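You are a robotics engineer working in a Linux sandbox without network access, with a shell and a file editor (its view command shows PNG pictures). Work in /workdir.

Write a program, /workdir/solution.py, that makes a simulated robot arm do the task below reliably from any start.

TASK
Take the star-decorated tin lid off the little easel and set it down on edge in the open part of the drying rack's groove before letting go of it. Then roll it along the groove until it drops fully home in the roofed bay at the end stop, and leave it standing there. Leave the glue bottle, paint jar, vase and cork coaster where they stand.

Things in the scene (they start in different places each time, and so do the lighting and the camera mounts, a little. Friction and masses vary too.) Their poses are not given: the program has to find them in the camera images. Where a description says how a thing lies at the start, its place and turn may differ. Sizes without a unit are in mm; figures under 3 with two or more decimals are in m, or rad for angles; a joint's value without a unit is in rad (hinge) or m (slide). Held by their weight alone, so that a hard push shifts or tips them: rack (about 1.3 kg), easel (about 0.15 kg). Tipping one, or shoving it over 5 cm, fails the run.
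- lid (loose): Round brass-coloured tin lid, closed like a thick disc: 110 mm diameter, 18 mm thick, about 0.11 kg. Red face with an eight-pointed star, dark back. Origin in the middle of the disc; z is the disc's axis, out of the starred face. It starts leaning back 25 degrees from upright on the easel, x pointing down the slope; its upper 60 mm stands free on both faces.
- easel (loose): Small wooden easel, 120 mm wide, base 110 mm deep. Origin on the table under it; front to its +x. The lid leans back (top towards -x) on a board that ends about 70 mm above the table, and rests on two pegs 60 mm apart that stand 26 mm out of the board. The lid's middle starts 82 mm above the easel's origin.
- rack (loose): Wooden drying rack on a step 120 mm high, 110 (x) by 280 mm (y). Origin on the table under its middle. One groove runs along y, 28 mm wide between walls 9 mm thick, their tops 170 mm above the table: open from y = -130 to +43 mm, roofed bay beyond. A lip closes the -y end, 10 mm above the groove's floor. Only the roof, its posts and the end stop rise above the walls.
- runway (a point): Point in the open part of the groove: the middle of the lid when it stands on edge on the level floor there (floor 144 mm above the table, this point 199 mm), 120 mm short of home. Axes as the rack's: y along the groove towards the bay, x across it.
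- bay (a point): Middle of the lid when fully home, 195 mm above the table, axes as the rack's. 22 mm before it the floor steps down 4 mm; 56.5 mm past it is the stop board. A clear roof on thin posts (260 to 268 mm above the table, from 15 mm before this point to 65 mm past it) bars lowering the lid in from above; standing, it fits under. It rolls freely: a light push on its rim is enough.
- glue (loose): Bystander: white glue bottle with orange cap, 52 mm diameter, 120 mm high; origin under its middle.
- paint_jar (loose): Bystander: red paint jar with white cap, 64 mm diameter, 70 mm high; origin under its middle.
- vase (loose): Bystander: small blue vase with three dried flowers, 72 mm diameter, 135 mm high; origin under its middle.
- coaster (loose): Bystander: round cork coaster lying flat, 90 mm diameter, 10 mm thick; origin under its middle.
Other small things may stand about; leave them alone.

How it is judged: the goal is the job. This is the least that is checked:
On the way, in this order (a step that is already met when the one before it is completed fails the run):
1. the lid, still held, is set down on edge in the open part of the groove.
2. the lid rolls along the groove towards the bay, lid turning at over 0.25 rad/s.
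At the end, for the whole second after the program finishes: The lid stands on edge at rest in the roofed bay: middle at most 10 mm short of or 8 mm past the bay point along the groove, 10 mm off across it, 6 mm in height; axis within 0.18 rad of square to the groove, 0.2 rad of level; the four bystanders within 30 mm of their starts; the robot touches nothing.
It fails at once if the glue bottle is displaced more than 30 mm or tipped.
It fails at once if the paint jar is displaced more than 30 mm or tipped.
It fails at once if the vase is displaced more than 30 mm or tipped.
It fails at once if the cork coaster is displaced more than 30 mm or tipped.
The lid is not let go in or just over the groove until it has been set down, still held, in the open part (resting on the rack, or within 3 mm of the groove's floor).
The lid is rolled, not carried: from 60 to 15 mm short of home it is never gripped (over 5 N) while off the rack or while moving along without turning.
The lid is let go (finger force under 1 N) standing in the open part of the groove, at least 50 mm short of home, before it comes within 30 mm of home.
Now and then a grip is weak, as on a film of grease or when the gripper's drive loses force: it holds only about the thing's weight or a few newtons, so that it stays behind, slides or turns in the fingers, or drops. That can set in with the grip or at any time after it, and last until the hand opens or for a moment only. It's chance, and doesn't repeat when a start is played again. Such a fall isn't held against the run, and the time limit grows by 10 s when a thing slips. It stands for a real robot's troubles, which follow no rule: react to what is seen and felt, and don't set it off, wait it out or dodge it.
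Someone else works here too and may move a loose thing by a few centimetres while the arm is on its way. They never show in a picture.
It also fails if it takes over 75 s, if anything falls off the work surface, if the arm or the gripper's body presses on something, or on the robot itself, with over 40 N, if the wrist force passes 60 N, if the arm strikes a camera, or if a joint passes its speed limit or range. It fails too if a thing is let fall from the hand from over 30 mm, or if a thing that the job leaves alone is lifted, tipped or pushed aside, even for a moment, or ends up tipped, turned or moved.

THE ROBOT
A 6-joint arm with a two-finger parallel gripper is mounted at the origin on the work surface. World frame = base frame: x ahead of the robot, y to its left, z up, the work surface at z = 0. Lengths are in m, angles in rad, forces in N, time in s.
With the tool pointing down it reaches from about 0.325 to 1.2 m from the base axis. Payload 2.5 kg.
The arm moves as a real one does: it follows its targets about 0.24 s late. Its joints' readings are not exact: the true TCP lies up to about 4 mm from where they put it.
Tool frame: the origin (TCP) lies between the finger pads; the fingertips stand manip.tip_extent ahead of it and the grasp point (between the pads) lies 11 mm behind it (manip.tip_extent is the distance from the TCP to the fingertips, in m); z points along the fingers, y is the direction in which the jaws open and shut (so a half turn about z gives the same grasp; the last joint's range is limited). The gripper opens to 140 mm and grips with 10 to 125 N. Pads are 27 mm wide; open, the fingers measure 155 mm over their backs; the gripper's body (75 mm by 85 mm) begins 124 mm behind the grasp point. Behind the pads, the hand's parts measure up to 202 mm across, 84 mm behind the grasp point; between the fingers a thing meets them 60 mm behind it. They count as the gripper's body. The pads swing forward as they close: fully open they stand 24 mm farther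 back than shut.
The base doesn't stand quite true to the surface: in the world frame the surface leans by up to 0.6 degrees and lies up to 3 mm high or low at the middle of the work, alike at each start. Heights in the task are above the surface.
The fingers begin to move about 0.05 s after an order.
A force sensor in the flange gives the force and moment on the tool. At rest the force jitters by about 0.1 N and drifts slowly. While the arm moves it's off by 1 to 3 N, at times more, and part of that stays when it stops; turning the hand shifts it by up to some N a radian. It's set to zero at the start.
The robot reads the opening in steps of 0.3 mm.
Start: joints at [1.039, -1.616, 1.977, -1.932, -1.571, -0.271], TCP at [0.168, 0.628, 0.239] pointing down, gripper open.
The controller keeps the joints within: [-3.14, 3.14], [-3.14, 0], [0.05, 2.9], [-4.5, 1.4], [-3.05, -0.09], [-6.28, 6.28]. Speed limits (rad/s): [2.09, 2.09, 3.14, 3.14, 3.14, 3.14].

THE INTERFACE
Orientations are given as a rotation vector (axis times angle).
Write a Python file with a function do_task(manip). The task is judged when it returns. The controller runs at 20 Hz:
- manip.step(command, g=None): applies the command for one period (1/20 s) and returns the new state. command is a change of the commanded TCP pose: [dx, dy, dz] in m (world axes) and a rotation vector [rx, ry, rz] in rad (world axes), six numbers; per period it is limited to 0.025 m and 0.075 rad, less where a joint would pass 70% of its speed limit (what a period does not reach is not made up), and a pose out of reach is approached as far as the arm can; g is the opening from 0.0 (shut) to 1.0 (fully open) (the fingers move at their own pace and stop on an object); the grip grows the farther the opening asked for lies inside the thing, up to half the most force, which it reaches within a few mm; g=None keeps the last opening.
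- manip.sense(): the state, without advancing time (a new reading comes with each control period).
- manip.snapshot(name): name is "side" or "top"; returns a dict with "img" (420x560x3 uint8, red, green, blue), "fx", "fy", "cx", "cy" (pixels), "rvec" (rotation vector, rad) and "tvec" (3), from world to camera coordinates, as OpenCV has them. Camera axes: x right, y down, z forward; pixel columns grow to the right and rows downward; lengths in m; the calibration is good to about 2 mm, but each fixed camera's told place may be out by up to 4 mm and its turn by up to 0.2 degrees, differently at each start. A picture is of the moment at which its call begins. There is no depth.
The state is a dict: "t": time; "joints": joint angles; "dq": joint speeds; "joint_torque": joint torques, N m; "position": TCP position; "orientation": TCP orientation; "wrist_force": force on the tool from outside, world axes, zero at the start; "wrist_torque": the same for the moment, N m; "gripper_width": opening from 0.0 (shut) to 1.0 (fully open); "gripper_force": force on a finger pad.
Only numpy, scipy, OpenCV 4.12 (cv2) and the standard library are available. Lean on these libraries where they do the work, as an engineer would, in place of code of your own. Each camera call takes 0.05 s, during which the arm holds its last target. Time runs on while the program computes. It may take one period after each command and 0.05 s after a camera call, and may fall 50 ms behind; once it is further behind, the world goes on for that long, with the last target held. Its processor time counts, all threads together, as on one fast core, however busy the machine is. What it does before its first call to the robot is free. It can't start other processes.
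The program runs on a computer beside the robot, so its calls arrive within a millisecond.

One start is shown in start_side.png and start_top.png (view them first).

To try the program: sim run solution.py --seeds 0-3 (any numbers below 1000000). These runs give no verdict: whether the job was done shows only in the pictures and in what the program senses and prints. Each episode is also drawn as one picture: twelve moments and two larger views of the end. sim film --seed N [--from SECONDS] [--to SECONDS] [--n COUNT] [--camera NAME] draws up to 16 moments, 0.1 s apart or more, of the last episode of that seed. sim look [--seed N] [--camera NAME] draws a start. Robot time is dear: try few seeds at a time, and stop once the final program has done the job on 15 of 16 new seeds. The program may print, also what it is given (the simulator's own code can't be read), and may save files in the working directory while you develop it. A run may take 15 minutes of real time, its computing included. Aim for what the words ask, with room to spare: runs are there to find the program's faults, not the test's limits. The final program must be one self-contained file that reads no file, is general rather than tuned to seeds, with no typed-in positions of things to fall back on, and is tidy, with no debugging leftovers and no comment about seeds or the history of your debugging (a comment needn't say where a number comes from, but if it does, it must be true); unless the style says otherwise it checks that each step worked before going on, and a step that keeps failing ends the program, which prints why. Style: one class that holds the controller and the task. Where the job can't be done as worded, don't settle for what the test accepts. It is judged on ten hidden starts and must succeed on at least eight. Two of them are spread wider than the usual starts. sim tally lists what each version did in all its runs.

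View /workdir/start_side.png

View /workdir/start_top.png

```bash
cd /workdir; ls -la; sim --help; nproc; python3 -c "import cv2,scipy,sys;print(cv2.__version__,scipy.__version__,sys.version)"
```

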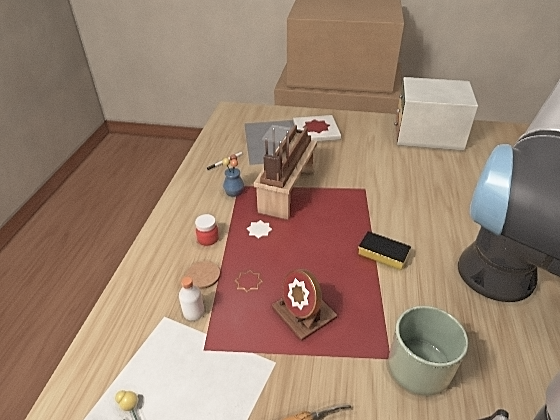

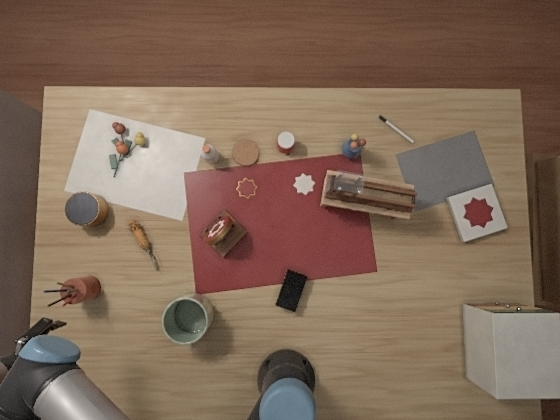

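```text
total 660
drwxr-xr-x  3 agent agent   4096 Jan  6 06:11 .
drwxr-xr-x 23 root  root    4096 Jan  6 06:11 ..
drwxr-xr-x  2 agent agent   4096 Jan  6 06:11 pics
-rw-r--r--  1 agent agent 351444 Jan  1  1970 start_side.png
-rw-r--r--  1 agent agent 310638 Jan  1  1970 start_top.png
usage: sim [-h] {run,look,film,tally} ...

positional arguments:
  {run,look,film,tally}

options:
  -h, --help            show this help message and exit
4
4.12.0 1.16.1 3.13.15 (main, Aug  5 2026, 12:25:43) [GCC 15.3.0]
```

```bash
cd /workdir; for c in run look film tally; do sim $c --help; done; ls pics; for s in 1 2 3; do sim look --seed $s; done; ls pics
```

```text
usage: sim run [-h] [--seeds SEEDS] [--film] program

positional arguments:
  program

options:
  -h, --help     show this help message and exit
  --seeds SEEDS
  --film
usage: sim look [-h] [--seed SEED] [--camera CAMERA]

options:
  -h, --help       show this help message and exit
  --seed SEED
  --camera CAMERA
usage: sim film [-h] [--seed SEED] [--from START] [--to STOP] [--n N]
                [--camera CAMERA]

options:
  -h, --help       show this help message and exit
  --seed SEED
  --from START
  --to STOP
  --n N
  --camera CAMERA
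usage: sim tally [-h] [program]

positional arguments:
  program

options:
  -h, --help  show this help message and exit
picture: /workdir/pics/look_1.png
picture: /workdir/pics/look_2.png
picture: /workdir/pics/look_3.png
look_1.png
look_2.png
look_3.png
```

View /workdir/pics/look_1.png

View /workdir/pics/look_2.png

View /workdir/pics/look_3.png

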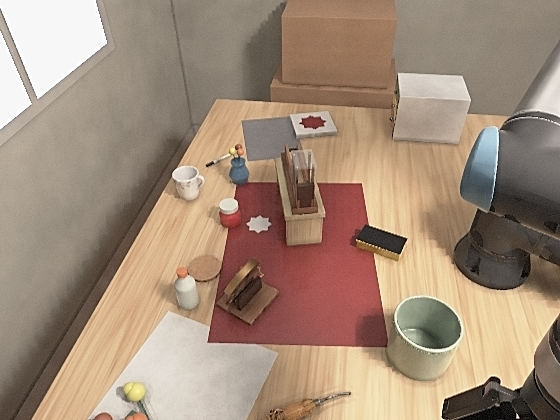

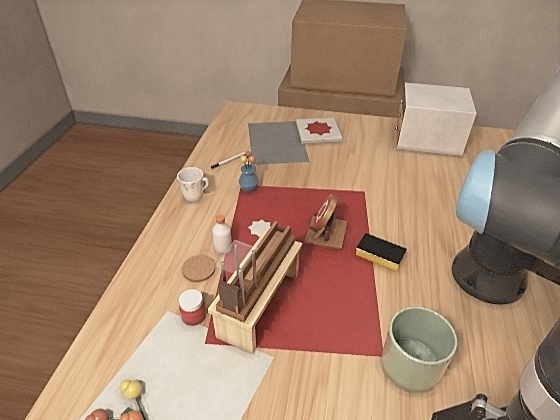

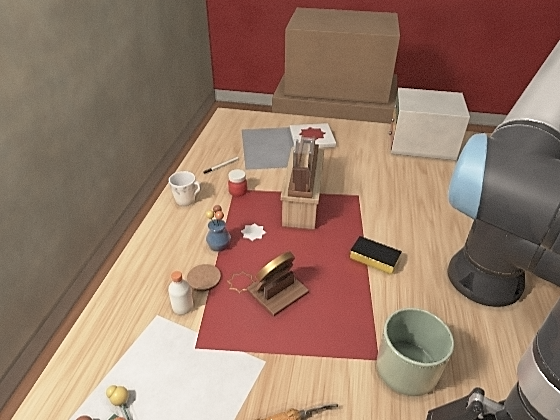

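```bash
cd /workdir; mkdir -p data; cat > capture.py <<'E'
import numpy as np, pickle, glob
def do_task(m):
    d={'state':m.sense(),'tip':m.tip_extent}
    for n in ('side','top'):
        d[n]=[m.snapshot(n) for _ in range(4)]
    k=len(glob.glob('data/c*.pkl'))
    import hashlib
    h=hashlib.md5(d['top'][0]['img'].tobytes()).hexdigest()[:6]
    pickle.dump(d,open(f'data/c_{h}.pkl','wb'))
    print(h, d['tip'], [a for a in dir(m) if a[0]!='_'])
    for n in ('side','top'): print({k:np.round(v,3) for k,v in d[n][0].items() if k!='img'})
    if k==0: print(d['state'])
E
time sim run capture.py --seeds 0-7; ls data pics
```

```text
seed 0: ran (1.7 s)
  peaks (forces smoothed over 0.04 s; joint_speed as a share of its limit): {'wrist_N': 0.05, 'joint_speed': 0.0}
  printed:
    f7e041 0.008 ['Unreachable', 'sense', 'snapshot', 'step', 'tip_extent']
    {'fx': np.float64(438.143), 'fy': np.float64(438.143), 'cx': np.float64(277.476), 'cy': np.float64(212.79), 'rvec': array([ 0.277, -2.776,  1.288]), 'tvec': array([0.568, 0.167, 1.164])}
    {'fx': np.float64(378.719), 'fy': np.float64(378.719), 'cx': np.float64(281.709), 'cy': np.float64(206.751), 'rvec': array([ 2.167, -2.179,  0.122]), 'tvec': array([0.019, 0.586, 1.246])}
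seed 1: ran (1.7 s)
  peaks (forces smoothed over 0.04 s; joint_speed as a share of its limit): {'wrist_N': 0.05, 'joint_speed': 0.0}
  printed:
    7cc333 0.008 ['Unreachable', 'sense', 'snapshot', 'step', 'tip_extent']
    {'fx': np.float64(438.143), 'fy': np.float64(438.143), 'cx': np.float64(277.476), 'cy': np.float64(212.79), 'rvec': array([ 0.213, -2.775,  1.268]), 'tvec': array([0.574, 0.133, 1.187])}
    {'fx': np.float64(378.719), 'fy': np.float64(378.719), 'cx': np.float64(281.709), 'cy': np.float64(206.751), 'rvec': array([ 2.145, -2.188,  0.128]), 'tvec': array([0.04 , 0.584, 1.265])}
seed 2: ran (1.7 s)
  peaks (forces smoothed over 0.04 s; joint_speed as a share of its limit): {'wrist_N': 0.05, 'joint_speed': 0.0}
  printed:
    aa50f8 0.008 ['Unreachable', 'sense', 'snapshot', 'step', 'tip_extent']
    {'fx': np.float64(438.143), 'fy': np.float64(438.143), 'cx': np.float64(277.476), 'cy': np.float64(212.79), 'rvec': array([ 0.277, -2.773,  1.269]), 'tvec': array([0.581, 0.169, 1.196])}
    {'fx': np.float64(378.719), 'fy': np.float64(378.719), 'cx': np.float64(281.709), 'cy': np.float64(206.751), 'rvec': array([ 2.2  , -2.163,  0.151]), 'tvec': array([0.005, 0.589, 1.27 ])}
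    {'t': 0.0, 'joints': array([ 1.03900773, -1.61629725,  1.97740404, -1.93189887, -1.57080375,
           -0.27099332]), 'dq': array([-0.00041712, -0.00076616,  0.0018162 ,  0.00026994,  0.00185945,
           -0.00143997]), 'joint_torque': array([ 5.86692432e-02, -3.96388038e+01, -4.46983558e+01, -4.29824760e+00,
            1.16781501e-02, -2.01244885e-02]), 'position': array([0.16760796, 0.6280303 , 0.23920911]), 'orientation': array([ 2.49142582e+00,  1.91372635e+00, -1.82567339e-06]), 'wrist_force': array([0., 0., 0.]), 'wrist_torque': array([-7.46176477e-05,  7.06157186e-04,  5.32508510e-04]), 'gripper_force': 0.0, 'gripper_width': 1.0007428571428572}
seed 3: ran (1.7 s)
  peaks (forces smoothed over 0.04 s; joint_speed as a share of its limit): {'wrist_N': 0.05, 'joint_speed': 0.0}
  printed:
    6da979 0.008 ['Unreachable', 'sense', 'snapshot', 'step', 'tip_extent']
    {'fx': np.float64(438.143), 'fy': np.float64(438.143), 'cx': np.float64(277.476), 'cy': np.float64(212.79), 'rvec': array([ 0.263, -2.755,  1.322]), 'tvec': array([0.554, 0.177, 1.179])}
    {'fx': np.float64(378.719), 'fy': np.float64(378.719), 'cx': np.float64(281.709), 'cy': np.float64(206.751), 'rvec': array([ 2.205, -2.155,  0.081]), 'tvec': array([0.031, 0.566, 1.286])}
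seed 4: ran (1.7 s)
  peaks (forces smoothed over 0.04 s; joint_speed as a share of its limit): {'wrist_N': 0.05, 'joint_speed': 0.0}
  printed:
    b3cc2d 0.008 ['Unreachable', 'sense', 'snapshot', 'step', 'tip_extent']
    {'fx': np.float64(438.143), 'fy': np.float64(438.143), 'cx': np.float64(277.476), 'cy': np.float64(212.79), 'rvec': array([ 0.2  , -2.808,  1.267]), 'tvec': array([0.55 , 0.151, 1.194])}
    {'fx': np.float64(378.719), 'fy': np.float64(378.719), 'cx': np.float64(281.709), 'cy': np.float64(206.751), 'rvec': array([ 2.172, -2.144,  0.116]), 'tvec': array([0.029, 0.59 , 1.266])}
seed 5: ran (1.7 s)
  peaks (forces smoothed over 0.04 s; joint_speed as a share of its limit): {'wrist_N': 0.05, 'joint_speed': 0.0}
  printed:
    f4a5e0 0.008 ['Unreachable', 'sense', 'snapshot', 'step', 'tip_extent']
    {'fx': np.float64(438.143), 'fy': np.float64(438.143), 'cx': np.float64(277.476), 'cy': np.float64(212.79), 'rvec': array([ 0.221, -2.757,  1.286]), 'tvec': array([0.567, 0.158, 1.183])}
    {'fx': np.float64(378.719), 'fy': np.float64(378.719), 'cx': np.float64(281.709), 'cy': np.float64(206.751), 'rvec': array([ 2.168, -2.197,  0.133]), 'tvec': array([0.026, 0.575, 1.264])}
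seed 6: ran (1.7 s)
  peaks (forces smoothed over 0.04 s; joint_speed as a share of its limit): {'wrist_N': 0.05, 'joint_speed': 0.0}
  printed:
    4b4c23 0.008 ['Unreachable', 'sense', 'snapshot', 'step', 'tip_extent']
    {'fx': np.float64(438.143), 'fy': np.float64(438.143), 'cx': np.float64(277.476), 'cy': np.float64(212.79), 'rvec': array([ 0.256, -2.781,  1.308]), 'tvec': array([0.551, 0.184, 1.178])}
    {'fx': np.float64(378.719), 'fy': np.float64(378.719), 'cx': np.float64(281.709), 'cy': np.float64(206.751), 'rvec': array([ 2.194, -2.168,  0.103]), 'tvec': array([0.007, 0.589, 1.268])}
seed 7: ran (1.7 s)
  peaks (forces smoothed over 0.04 s; joint_speed as a share of its limit): {'wrist_N': 0.05, 'joint_speed': 0.0}
  printed:
    2f62ed 0.008 ['Unreachable', 'sense', 'snapshot', 'step', 'tip_extent']
    {'fx': np.float64(438.143), 'fy': np.float64(438.143), 'cx': np.float64(277.476), 'cy': np.float64(212.79), 'rvec': array([ 0.218, -2.784,  1.234]), 'tvec': array([0.561, 0.122, 1.177])}
    {'fx': np.float64(378.719), 'fy': np.float64(378.719), 'cx': np.float64(281.709), 'cy': np.float64(206.751), 'rvec': array([ 2.19 , -2.128,  0.114]), 'tvec': array([0.025, 0.583, 1.247])}
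8 run
data:
c_2f62ed.pkl
c_4b4c23.pkl
c_6da979.pkl
c_7cc333.pkl
c_aa50f8.pkl
c_b3cc2d.pkl
c_f4a5e0.pkl
c_f7e041.pkl

pics:
look_1.png
look_2.png
look_3.png

real	0m22.777s
user	0m0.047s
sys	0m0.004s
```

```bash
cd /workdir/data; i=0; for h in f7e041 7cc333 aa50f8 6da979 b3cc2d f4a5e0 4b4c23 2f62ed; do mv c_$h.pkl s$i.pkl; i=$((i+1)); done; cd ..
cat > mont.py <<'E'
import pickle,cv2,numpy as np
for name,box in (('top',(160,110,440,320)),('side',(150,120,430,370))):
  for g in range(2):
    ims=[]
    for i in range(4*g,4*g+4):
        d=pickle.load(open(f'data/s{i}.pkl','rb'))
        im=np.mean([s['img'] for s in d[name]],0).astype(np.uint8)[box[1]:box[3],box[0]:box[2],::-1]
        ims.append(cv2.resize(im,None,fx=3,fy=3,interpolation=cv2.INTER_CUBIC))
    cv2.imwrite(f'pics/m_{name}{g}.png',np.vstack([np.hstack(ims[:2]),np.hstack(ims[2:])]))
d=pickle.load(open(f'data/s0.pkl','rb'))
print(np.std([s['img'].astype(float) for s in d['top']],0).mean())
for n in ('side','top'):
    s=d[n][0];R=cv2.Rodrigues(s['rvec'])[0];print(-R.T@s['tvec'])
E
python3 mont.py
```

View /workdir/pics/m_top0.png

View /workdir/pics/m_side0.png

View /workdir/pics/m_top1.png

View /workdir/pics/m_side1.png

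```text
1.5168578842851212
[0.42036667 0.87610167 0.87277655]
[0.45518016 0.02775693 1.29912889]
```

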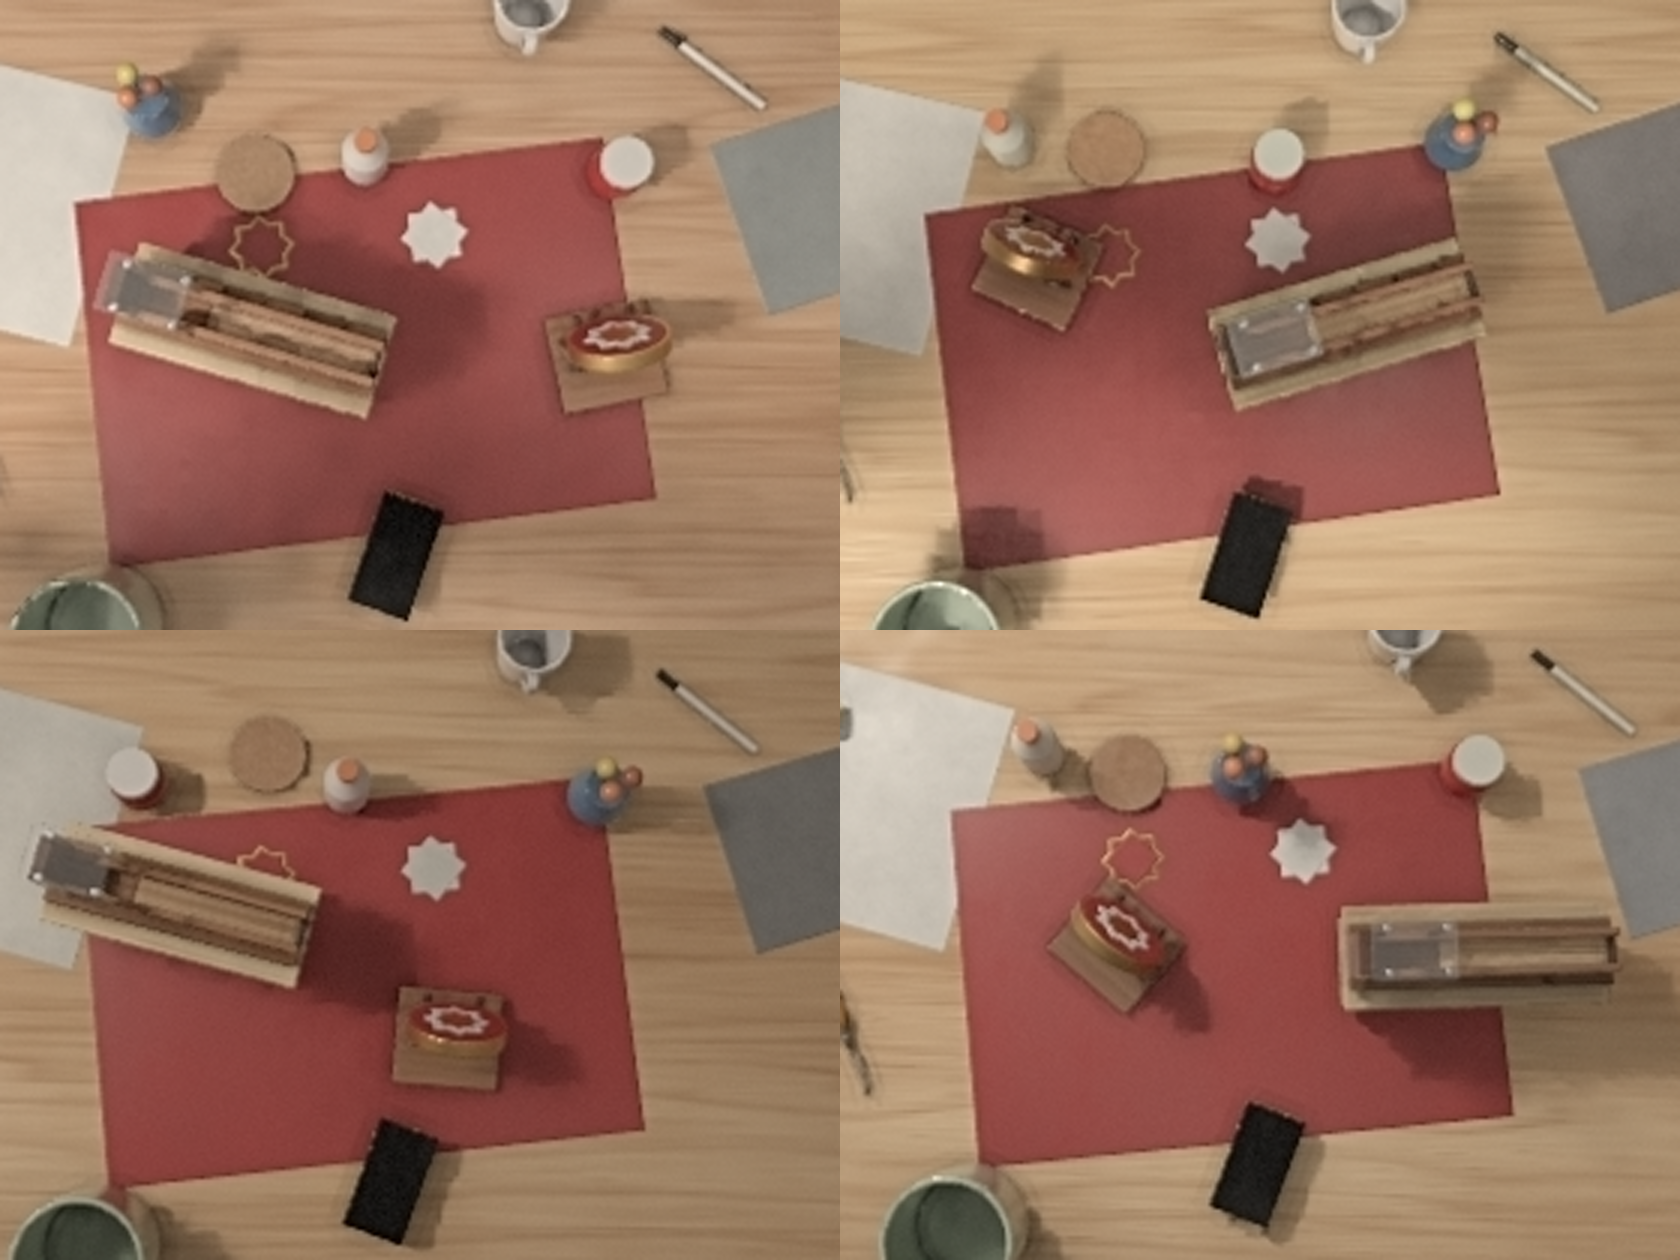

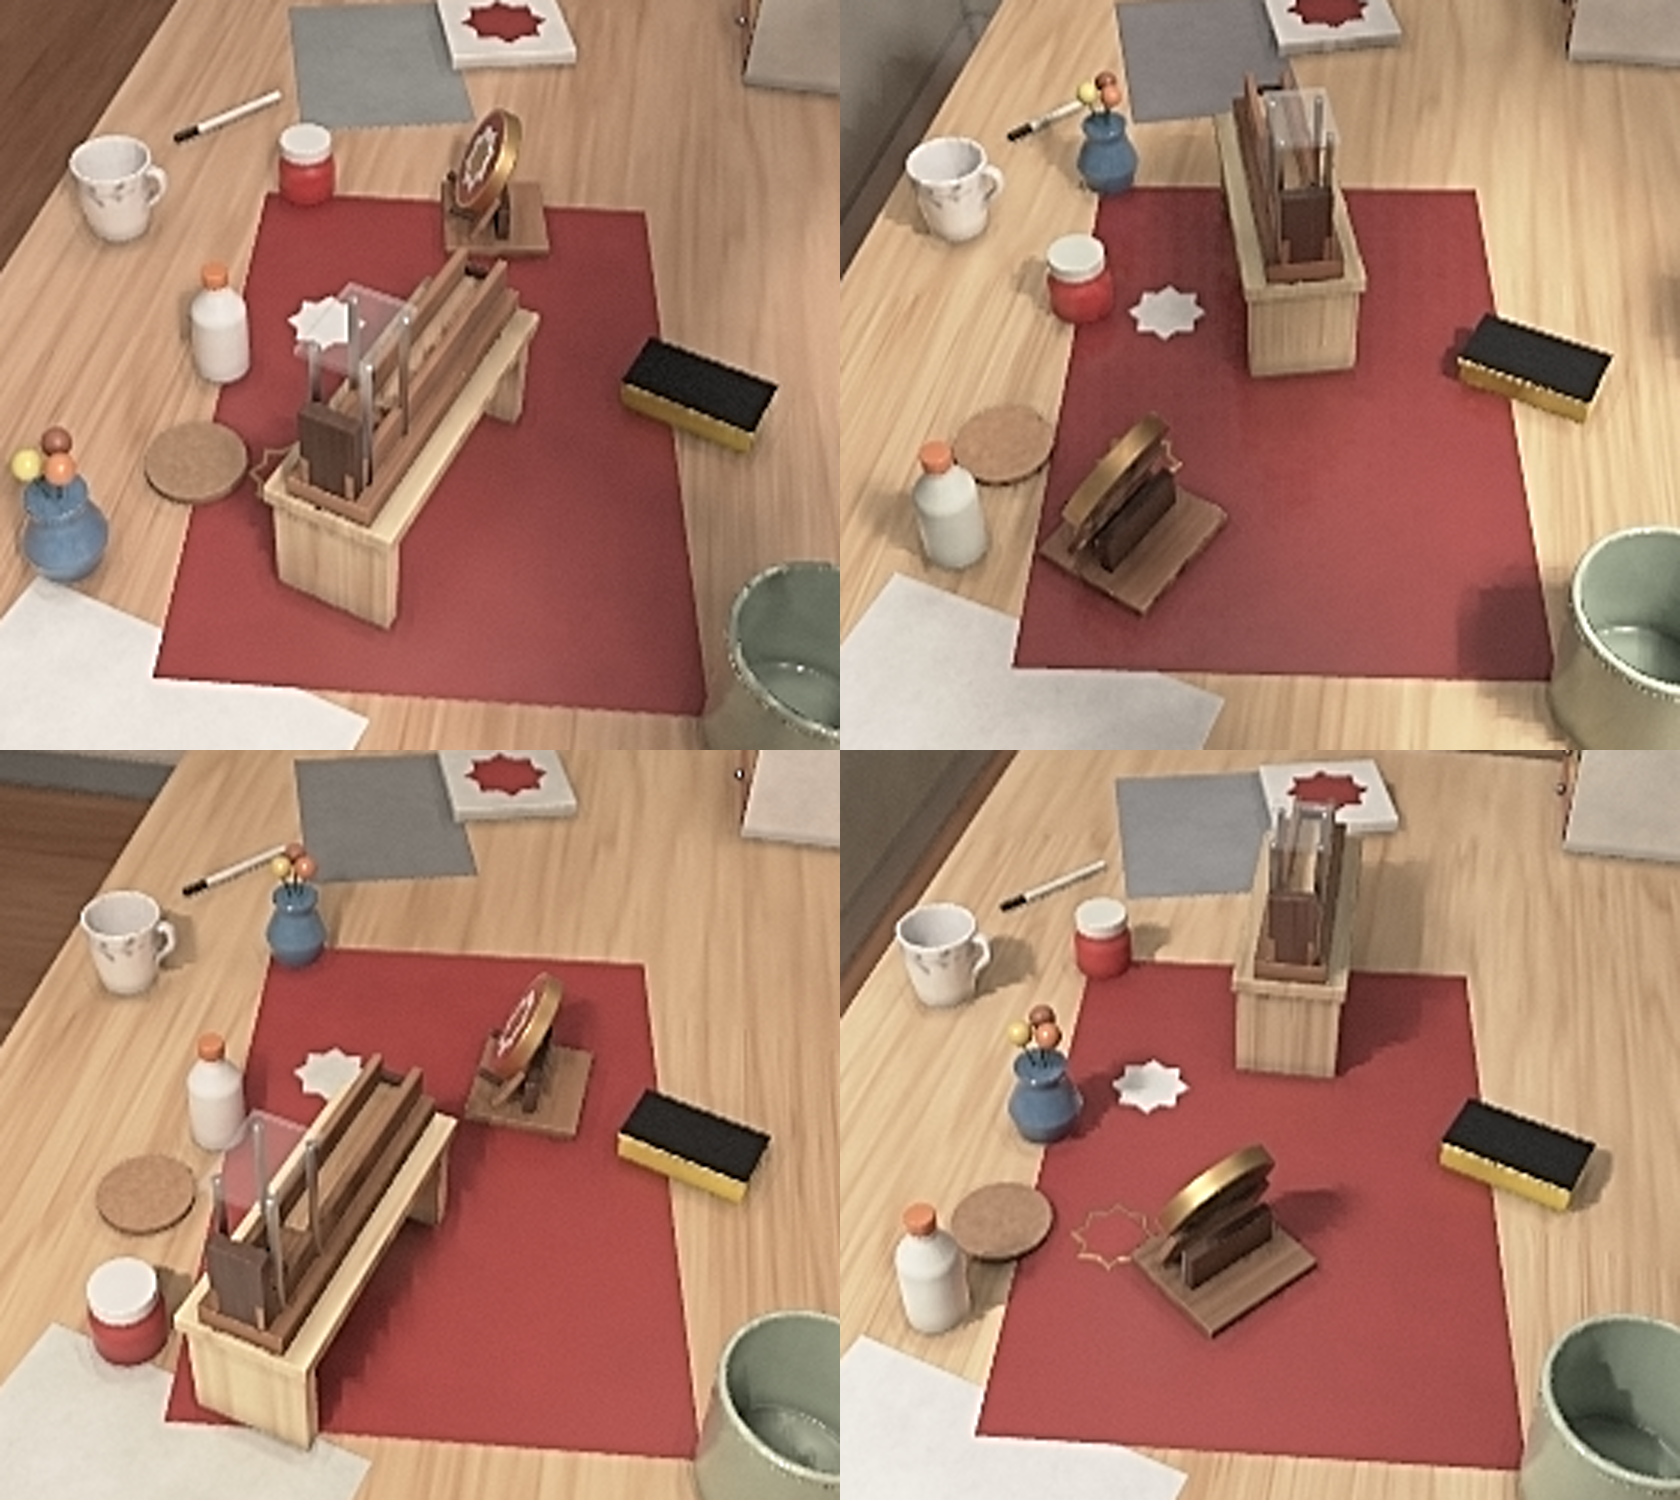

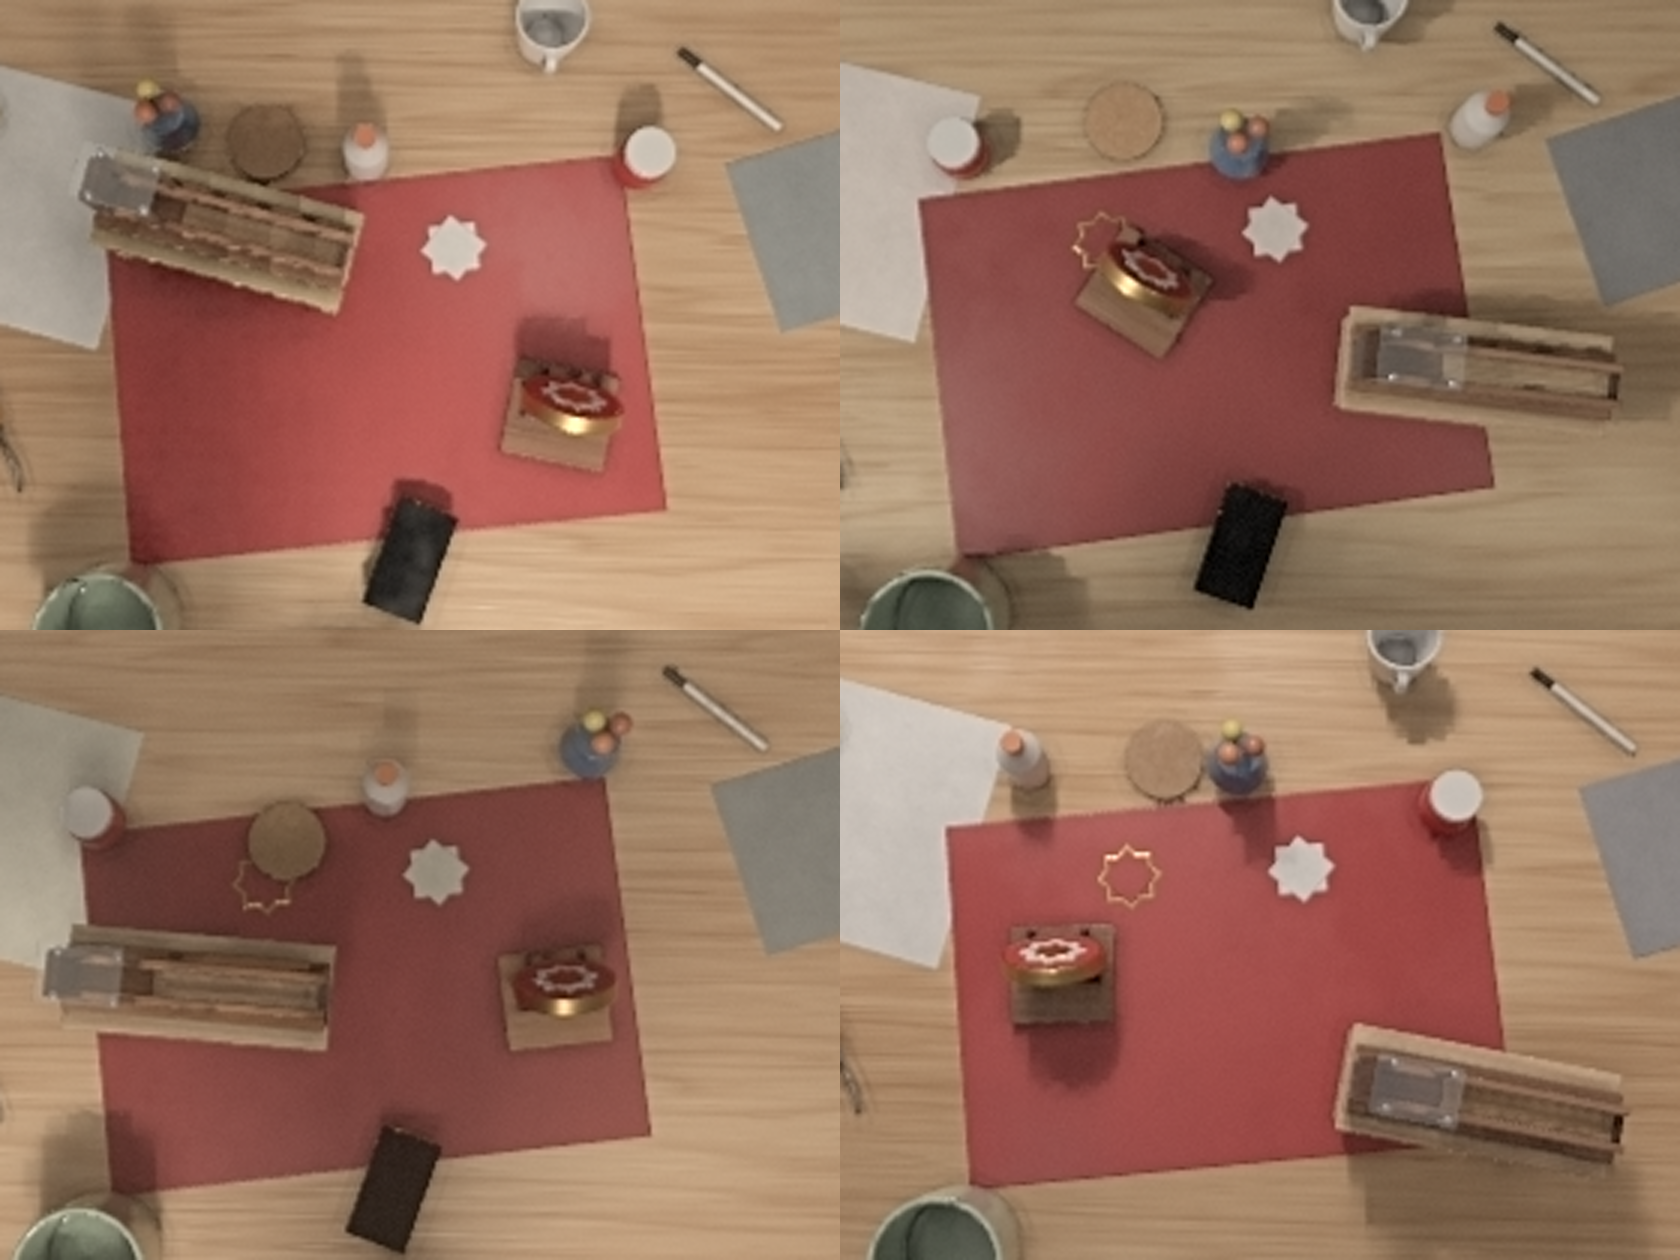

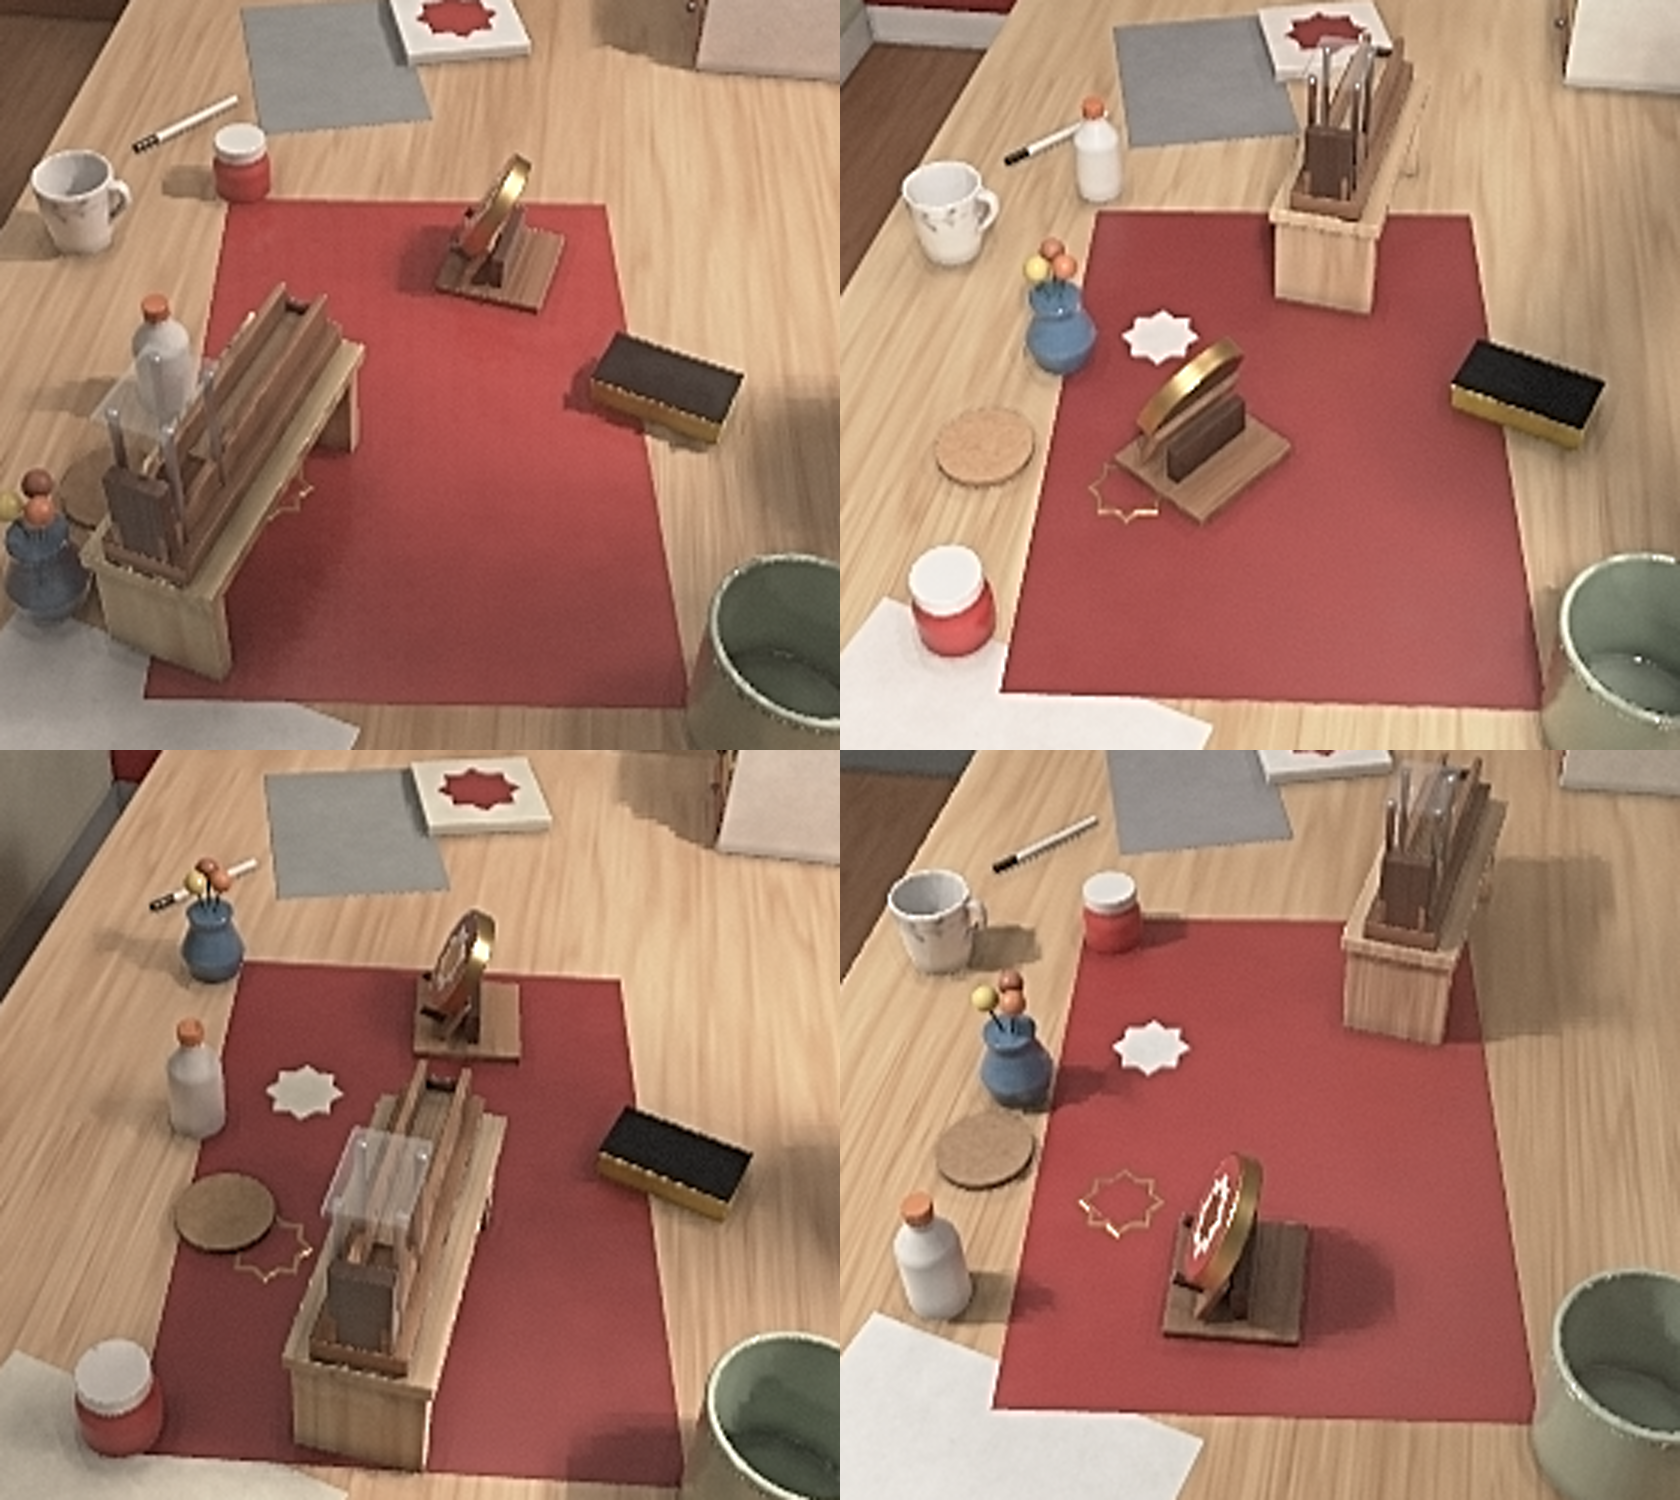

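```bash
cd /workdir; cat > dev.py <<'E'
import pickle,cv2,numpy as np
from scipy.spatial.transform import Rotation as Rot
from scipy.optimize import least_squares, minimize
def load(i):
    d=pickle.load(open(f'data/s{i}.pkl','rb'));o={}
    for n in('top','side'):
        s=dict(d[n][0]);s['img']=np.mean([x['img'] for x in d[n]],0).astype(np.float32);o[n]=s
    return o
def proj(s,P):
    R=cv2.Rodrigues(s['rvec'])[0];c=np.asarray(P)@R.T+s['tvec']
    return np.stack([s['fx']*c[...,0]/c[...,2]+s['cx'],s['fy']*c[...,1]/c[...,2]+s['cy']],-1)
def back(s,uv,z):
    R=cv2.Rodrigues(s['rvec'])[0];C=-R.T@s['tvec'];d=R.T@np.array([(uv[0]-s['cx'])/s['fx'],(uv[1]-s['cy'])/s['fy'],1]);return C+d*(z-C[2])/d[2]
E
cat > t1.py <<'E'
from dev import *
def T(p,k): return ((p[0]-840*(k%2)+.5)/3-.5+160,(p[1]-630*(k//2%2)+.5)/3-.5+110)
def S(p,k): return ((p[0]-840*(k%2)+.5)/3-.5+150,(p[1]-750*(k//2%2)+.5)/3-.5+120)
cor={0:[(141,243),(397,316),(367,417),(109,340)],1:[(1206,311),(1457,238),(1486,335),(1236,410)],2:[(68,818),(322,887),(297,988),(41,918)],3:[(1341,907),(1610,904),(1612,1006),(1342,1009)],6:[(73,926),(336,946),(328,1050),(62,1028)]}
for k,c in cor.items():
    v=load(k);P=np.array([back(v['top'],T(p,k),.12) for p in c]);print(k,P.mean(0),np.linalg.norm(P-np.roll(P,1,0),axis=1))
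    d=P[0]+P[3]-P[1]-P[2];yaw=np.arctan2(d[1],d[0])-np.pi/2;print(yaw)
    R=Rot.from_euler('z',yaw).as_matrix();o=P.mean(0)*[1,1,0]
    def tri(a,b):
        r=least_squares(lambda X:np.r_[proj(v['top'],X)-T(a,k),proj(v['side'],X)-S(b,k)],[.5,0,.1]);return np.round((r.x-o)@R*1000),np.round(r.fun,1)
    if k==0:
        for a,b in [((109,340),(393,541)),((141,243),(265,490)),((397,316),(472,300)),((367,417),(540,315)),((195,278),(347,284)),((181,334),(417,307)),((95,307),(366,372)),((110,253),(293,350)),((124,268),(313,347)),((113,302),(367,368)),((186,286),(353,299)),((176,323),(406,319)),((373,384),(508,262)),((383,346),(462,251))]: print(tri(a,b))
for k in(0,2,5):
  v=load(k)
  ims=[]
  for n in('top','side'):
    for c in {0:[(.53,.18,.15),(.52,-.25,.06)],2:[(.6,.24,.15),(.42,-.06,.06)],5:[(.5,-.27,.15),(.6,.1,.06)]}[k]:
      u=proj(v[n],np.array(c));w=75 if c[2]>.1 else 37.5
      s=800/(2*w);M=np.array([[s,0,400-s*u[0]],[0,s,400-s*u[1]]])
      ims.append(cv2.warpAffine(v[n]['img'],M,(800,800),flags=cv2.INTER_CUBIC)[...,::-1]*1.15)
  cv2.imwrite(f'pics/z{k}.png',np.vstack([np.hstack(ims[:2]),np.hstack(ims[2:])]))
E
python3 t1.py
```

View /workdir/pics/z2.png

```text
0 [0.53839066 0.13419718 0.12      ] [0.10622291 0.27836608 0.10910332 0.27900508]
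-0.2891892962483329
(array([-59., 138., 116.]), array([ 0.2,  2. , -1.4, -0.2]))
(array([ 49., 138., 112.]), array([ 0.2,  1.6, -1.1, -0.2]))
(array([  29., -150.,   91.]), array([ 0.7,  9.2, -7.8, -1. ]))
(array([ -58., -140.,  115.]), array([ 0.1,  1.3, -1.1, -0.1]))
(array([ 24.,  50., 259.]), array([ 0. ,  0.1, -0. , -0. ]))
(array([-30.,  47., 258.]), array([ 0. ,  0.5, -0.4, -0.1]))
(array([-31., 127., 264.]), array([ 0.1,  1.4, -1. , -0.2]))
(array([ 22., 130., 262.]), array([ 0.1,  0.7, -0.5, -0.1]))
(array([ 14., 116., 256.]), array([ 0. ,  0.2, -0.1, -0. ]))
(array([-24., 115., 253.]), array([ 0.2,  2.2, -1.6, -0.2]))
(array([ 15.,  57., 254.]), array([-0., -0.,  0.,  0.]))
(array([-24.,  55., 250.]), array([ 0.1,  1.4, -1.1, -0.2]))
(array([ -25., -137.,  165.]), array([ 0.1,  1.5, -1.3, -0.1]))
(array([  15., -135.,  162.]), array([ 0.1,  0.9, -0.8, -0.1]))
1 [ 0.53818206 -0.11942693  0.12      ] [0.10925681 0.28013617 0.10785808 0.27708074]
0.2670046047547543
2 [0.5954149  0.21396921 0.12      ] [0.11047558 0.28105019 0.1110259  0.28053822]
-0.24938902216220615
3 [ 0.52656648 -0.2437349   0.12      ] [0.1083657  0.28650273 0.10835272 0.28556111]
0.034340915208364464
6 [0.50861411 0.18834601 0.12      ] [0.10725524 0.27754786 0.10913286 0.27868757]
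-0.06695993866449301
[ WARN:0@1.821] global loadsave.cpp:1063 imwrite_ Unsupported depth image for selected encoder is fallbacked to CV_8U.
```

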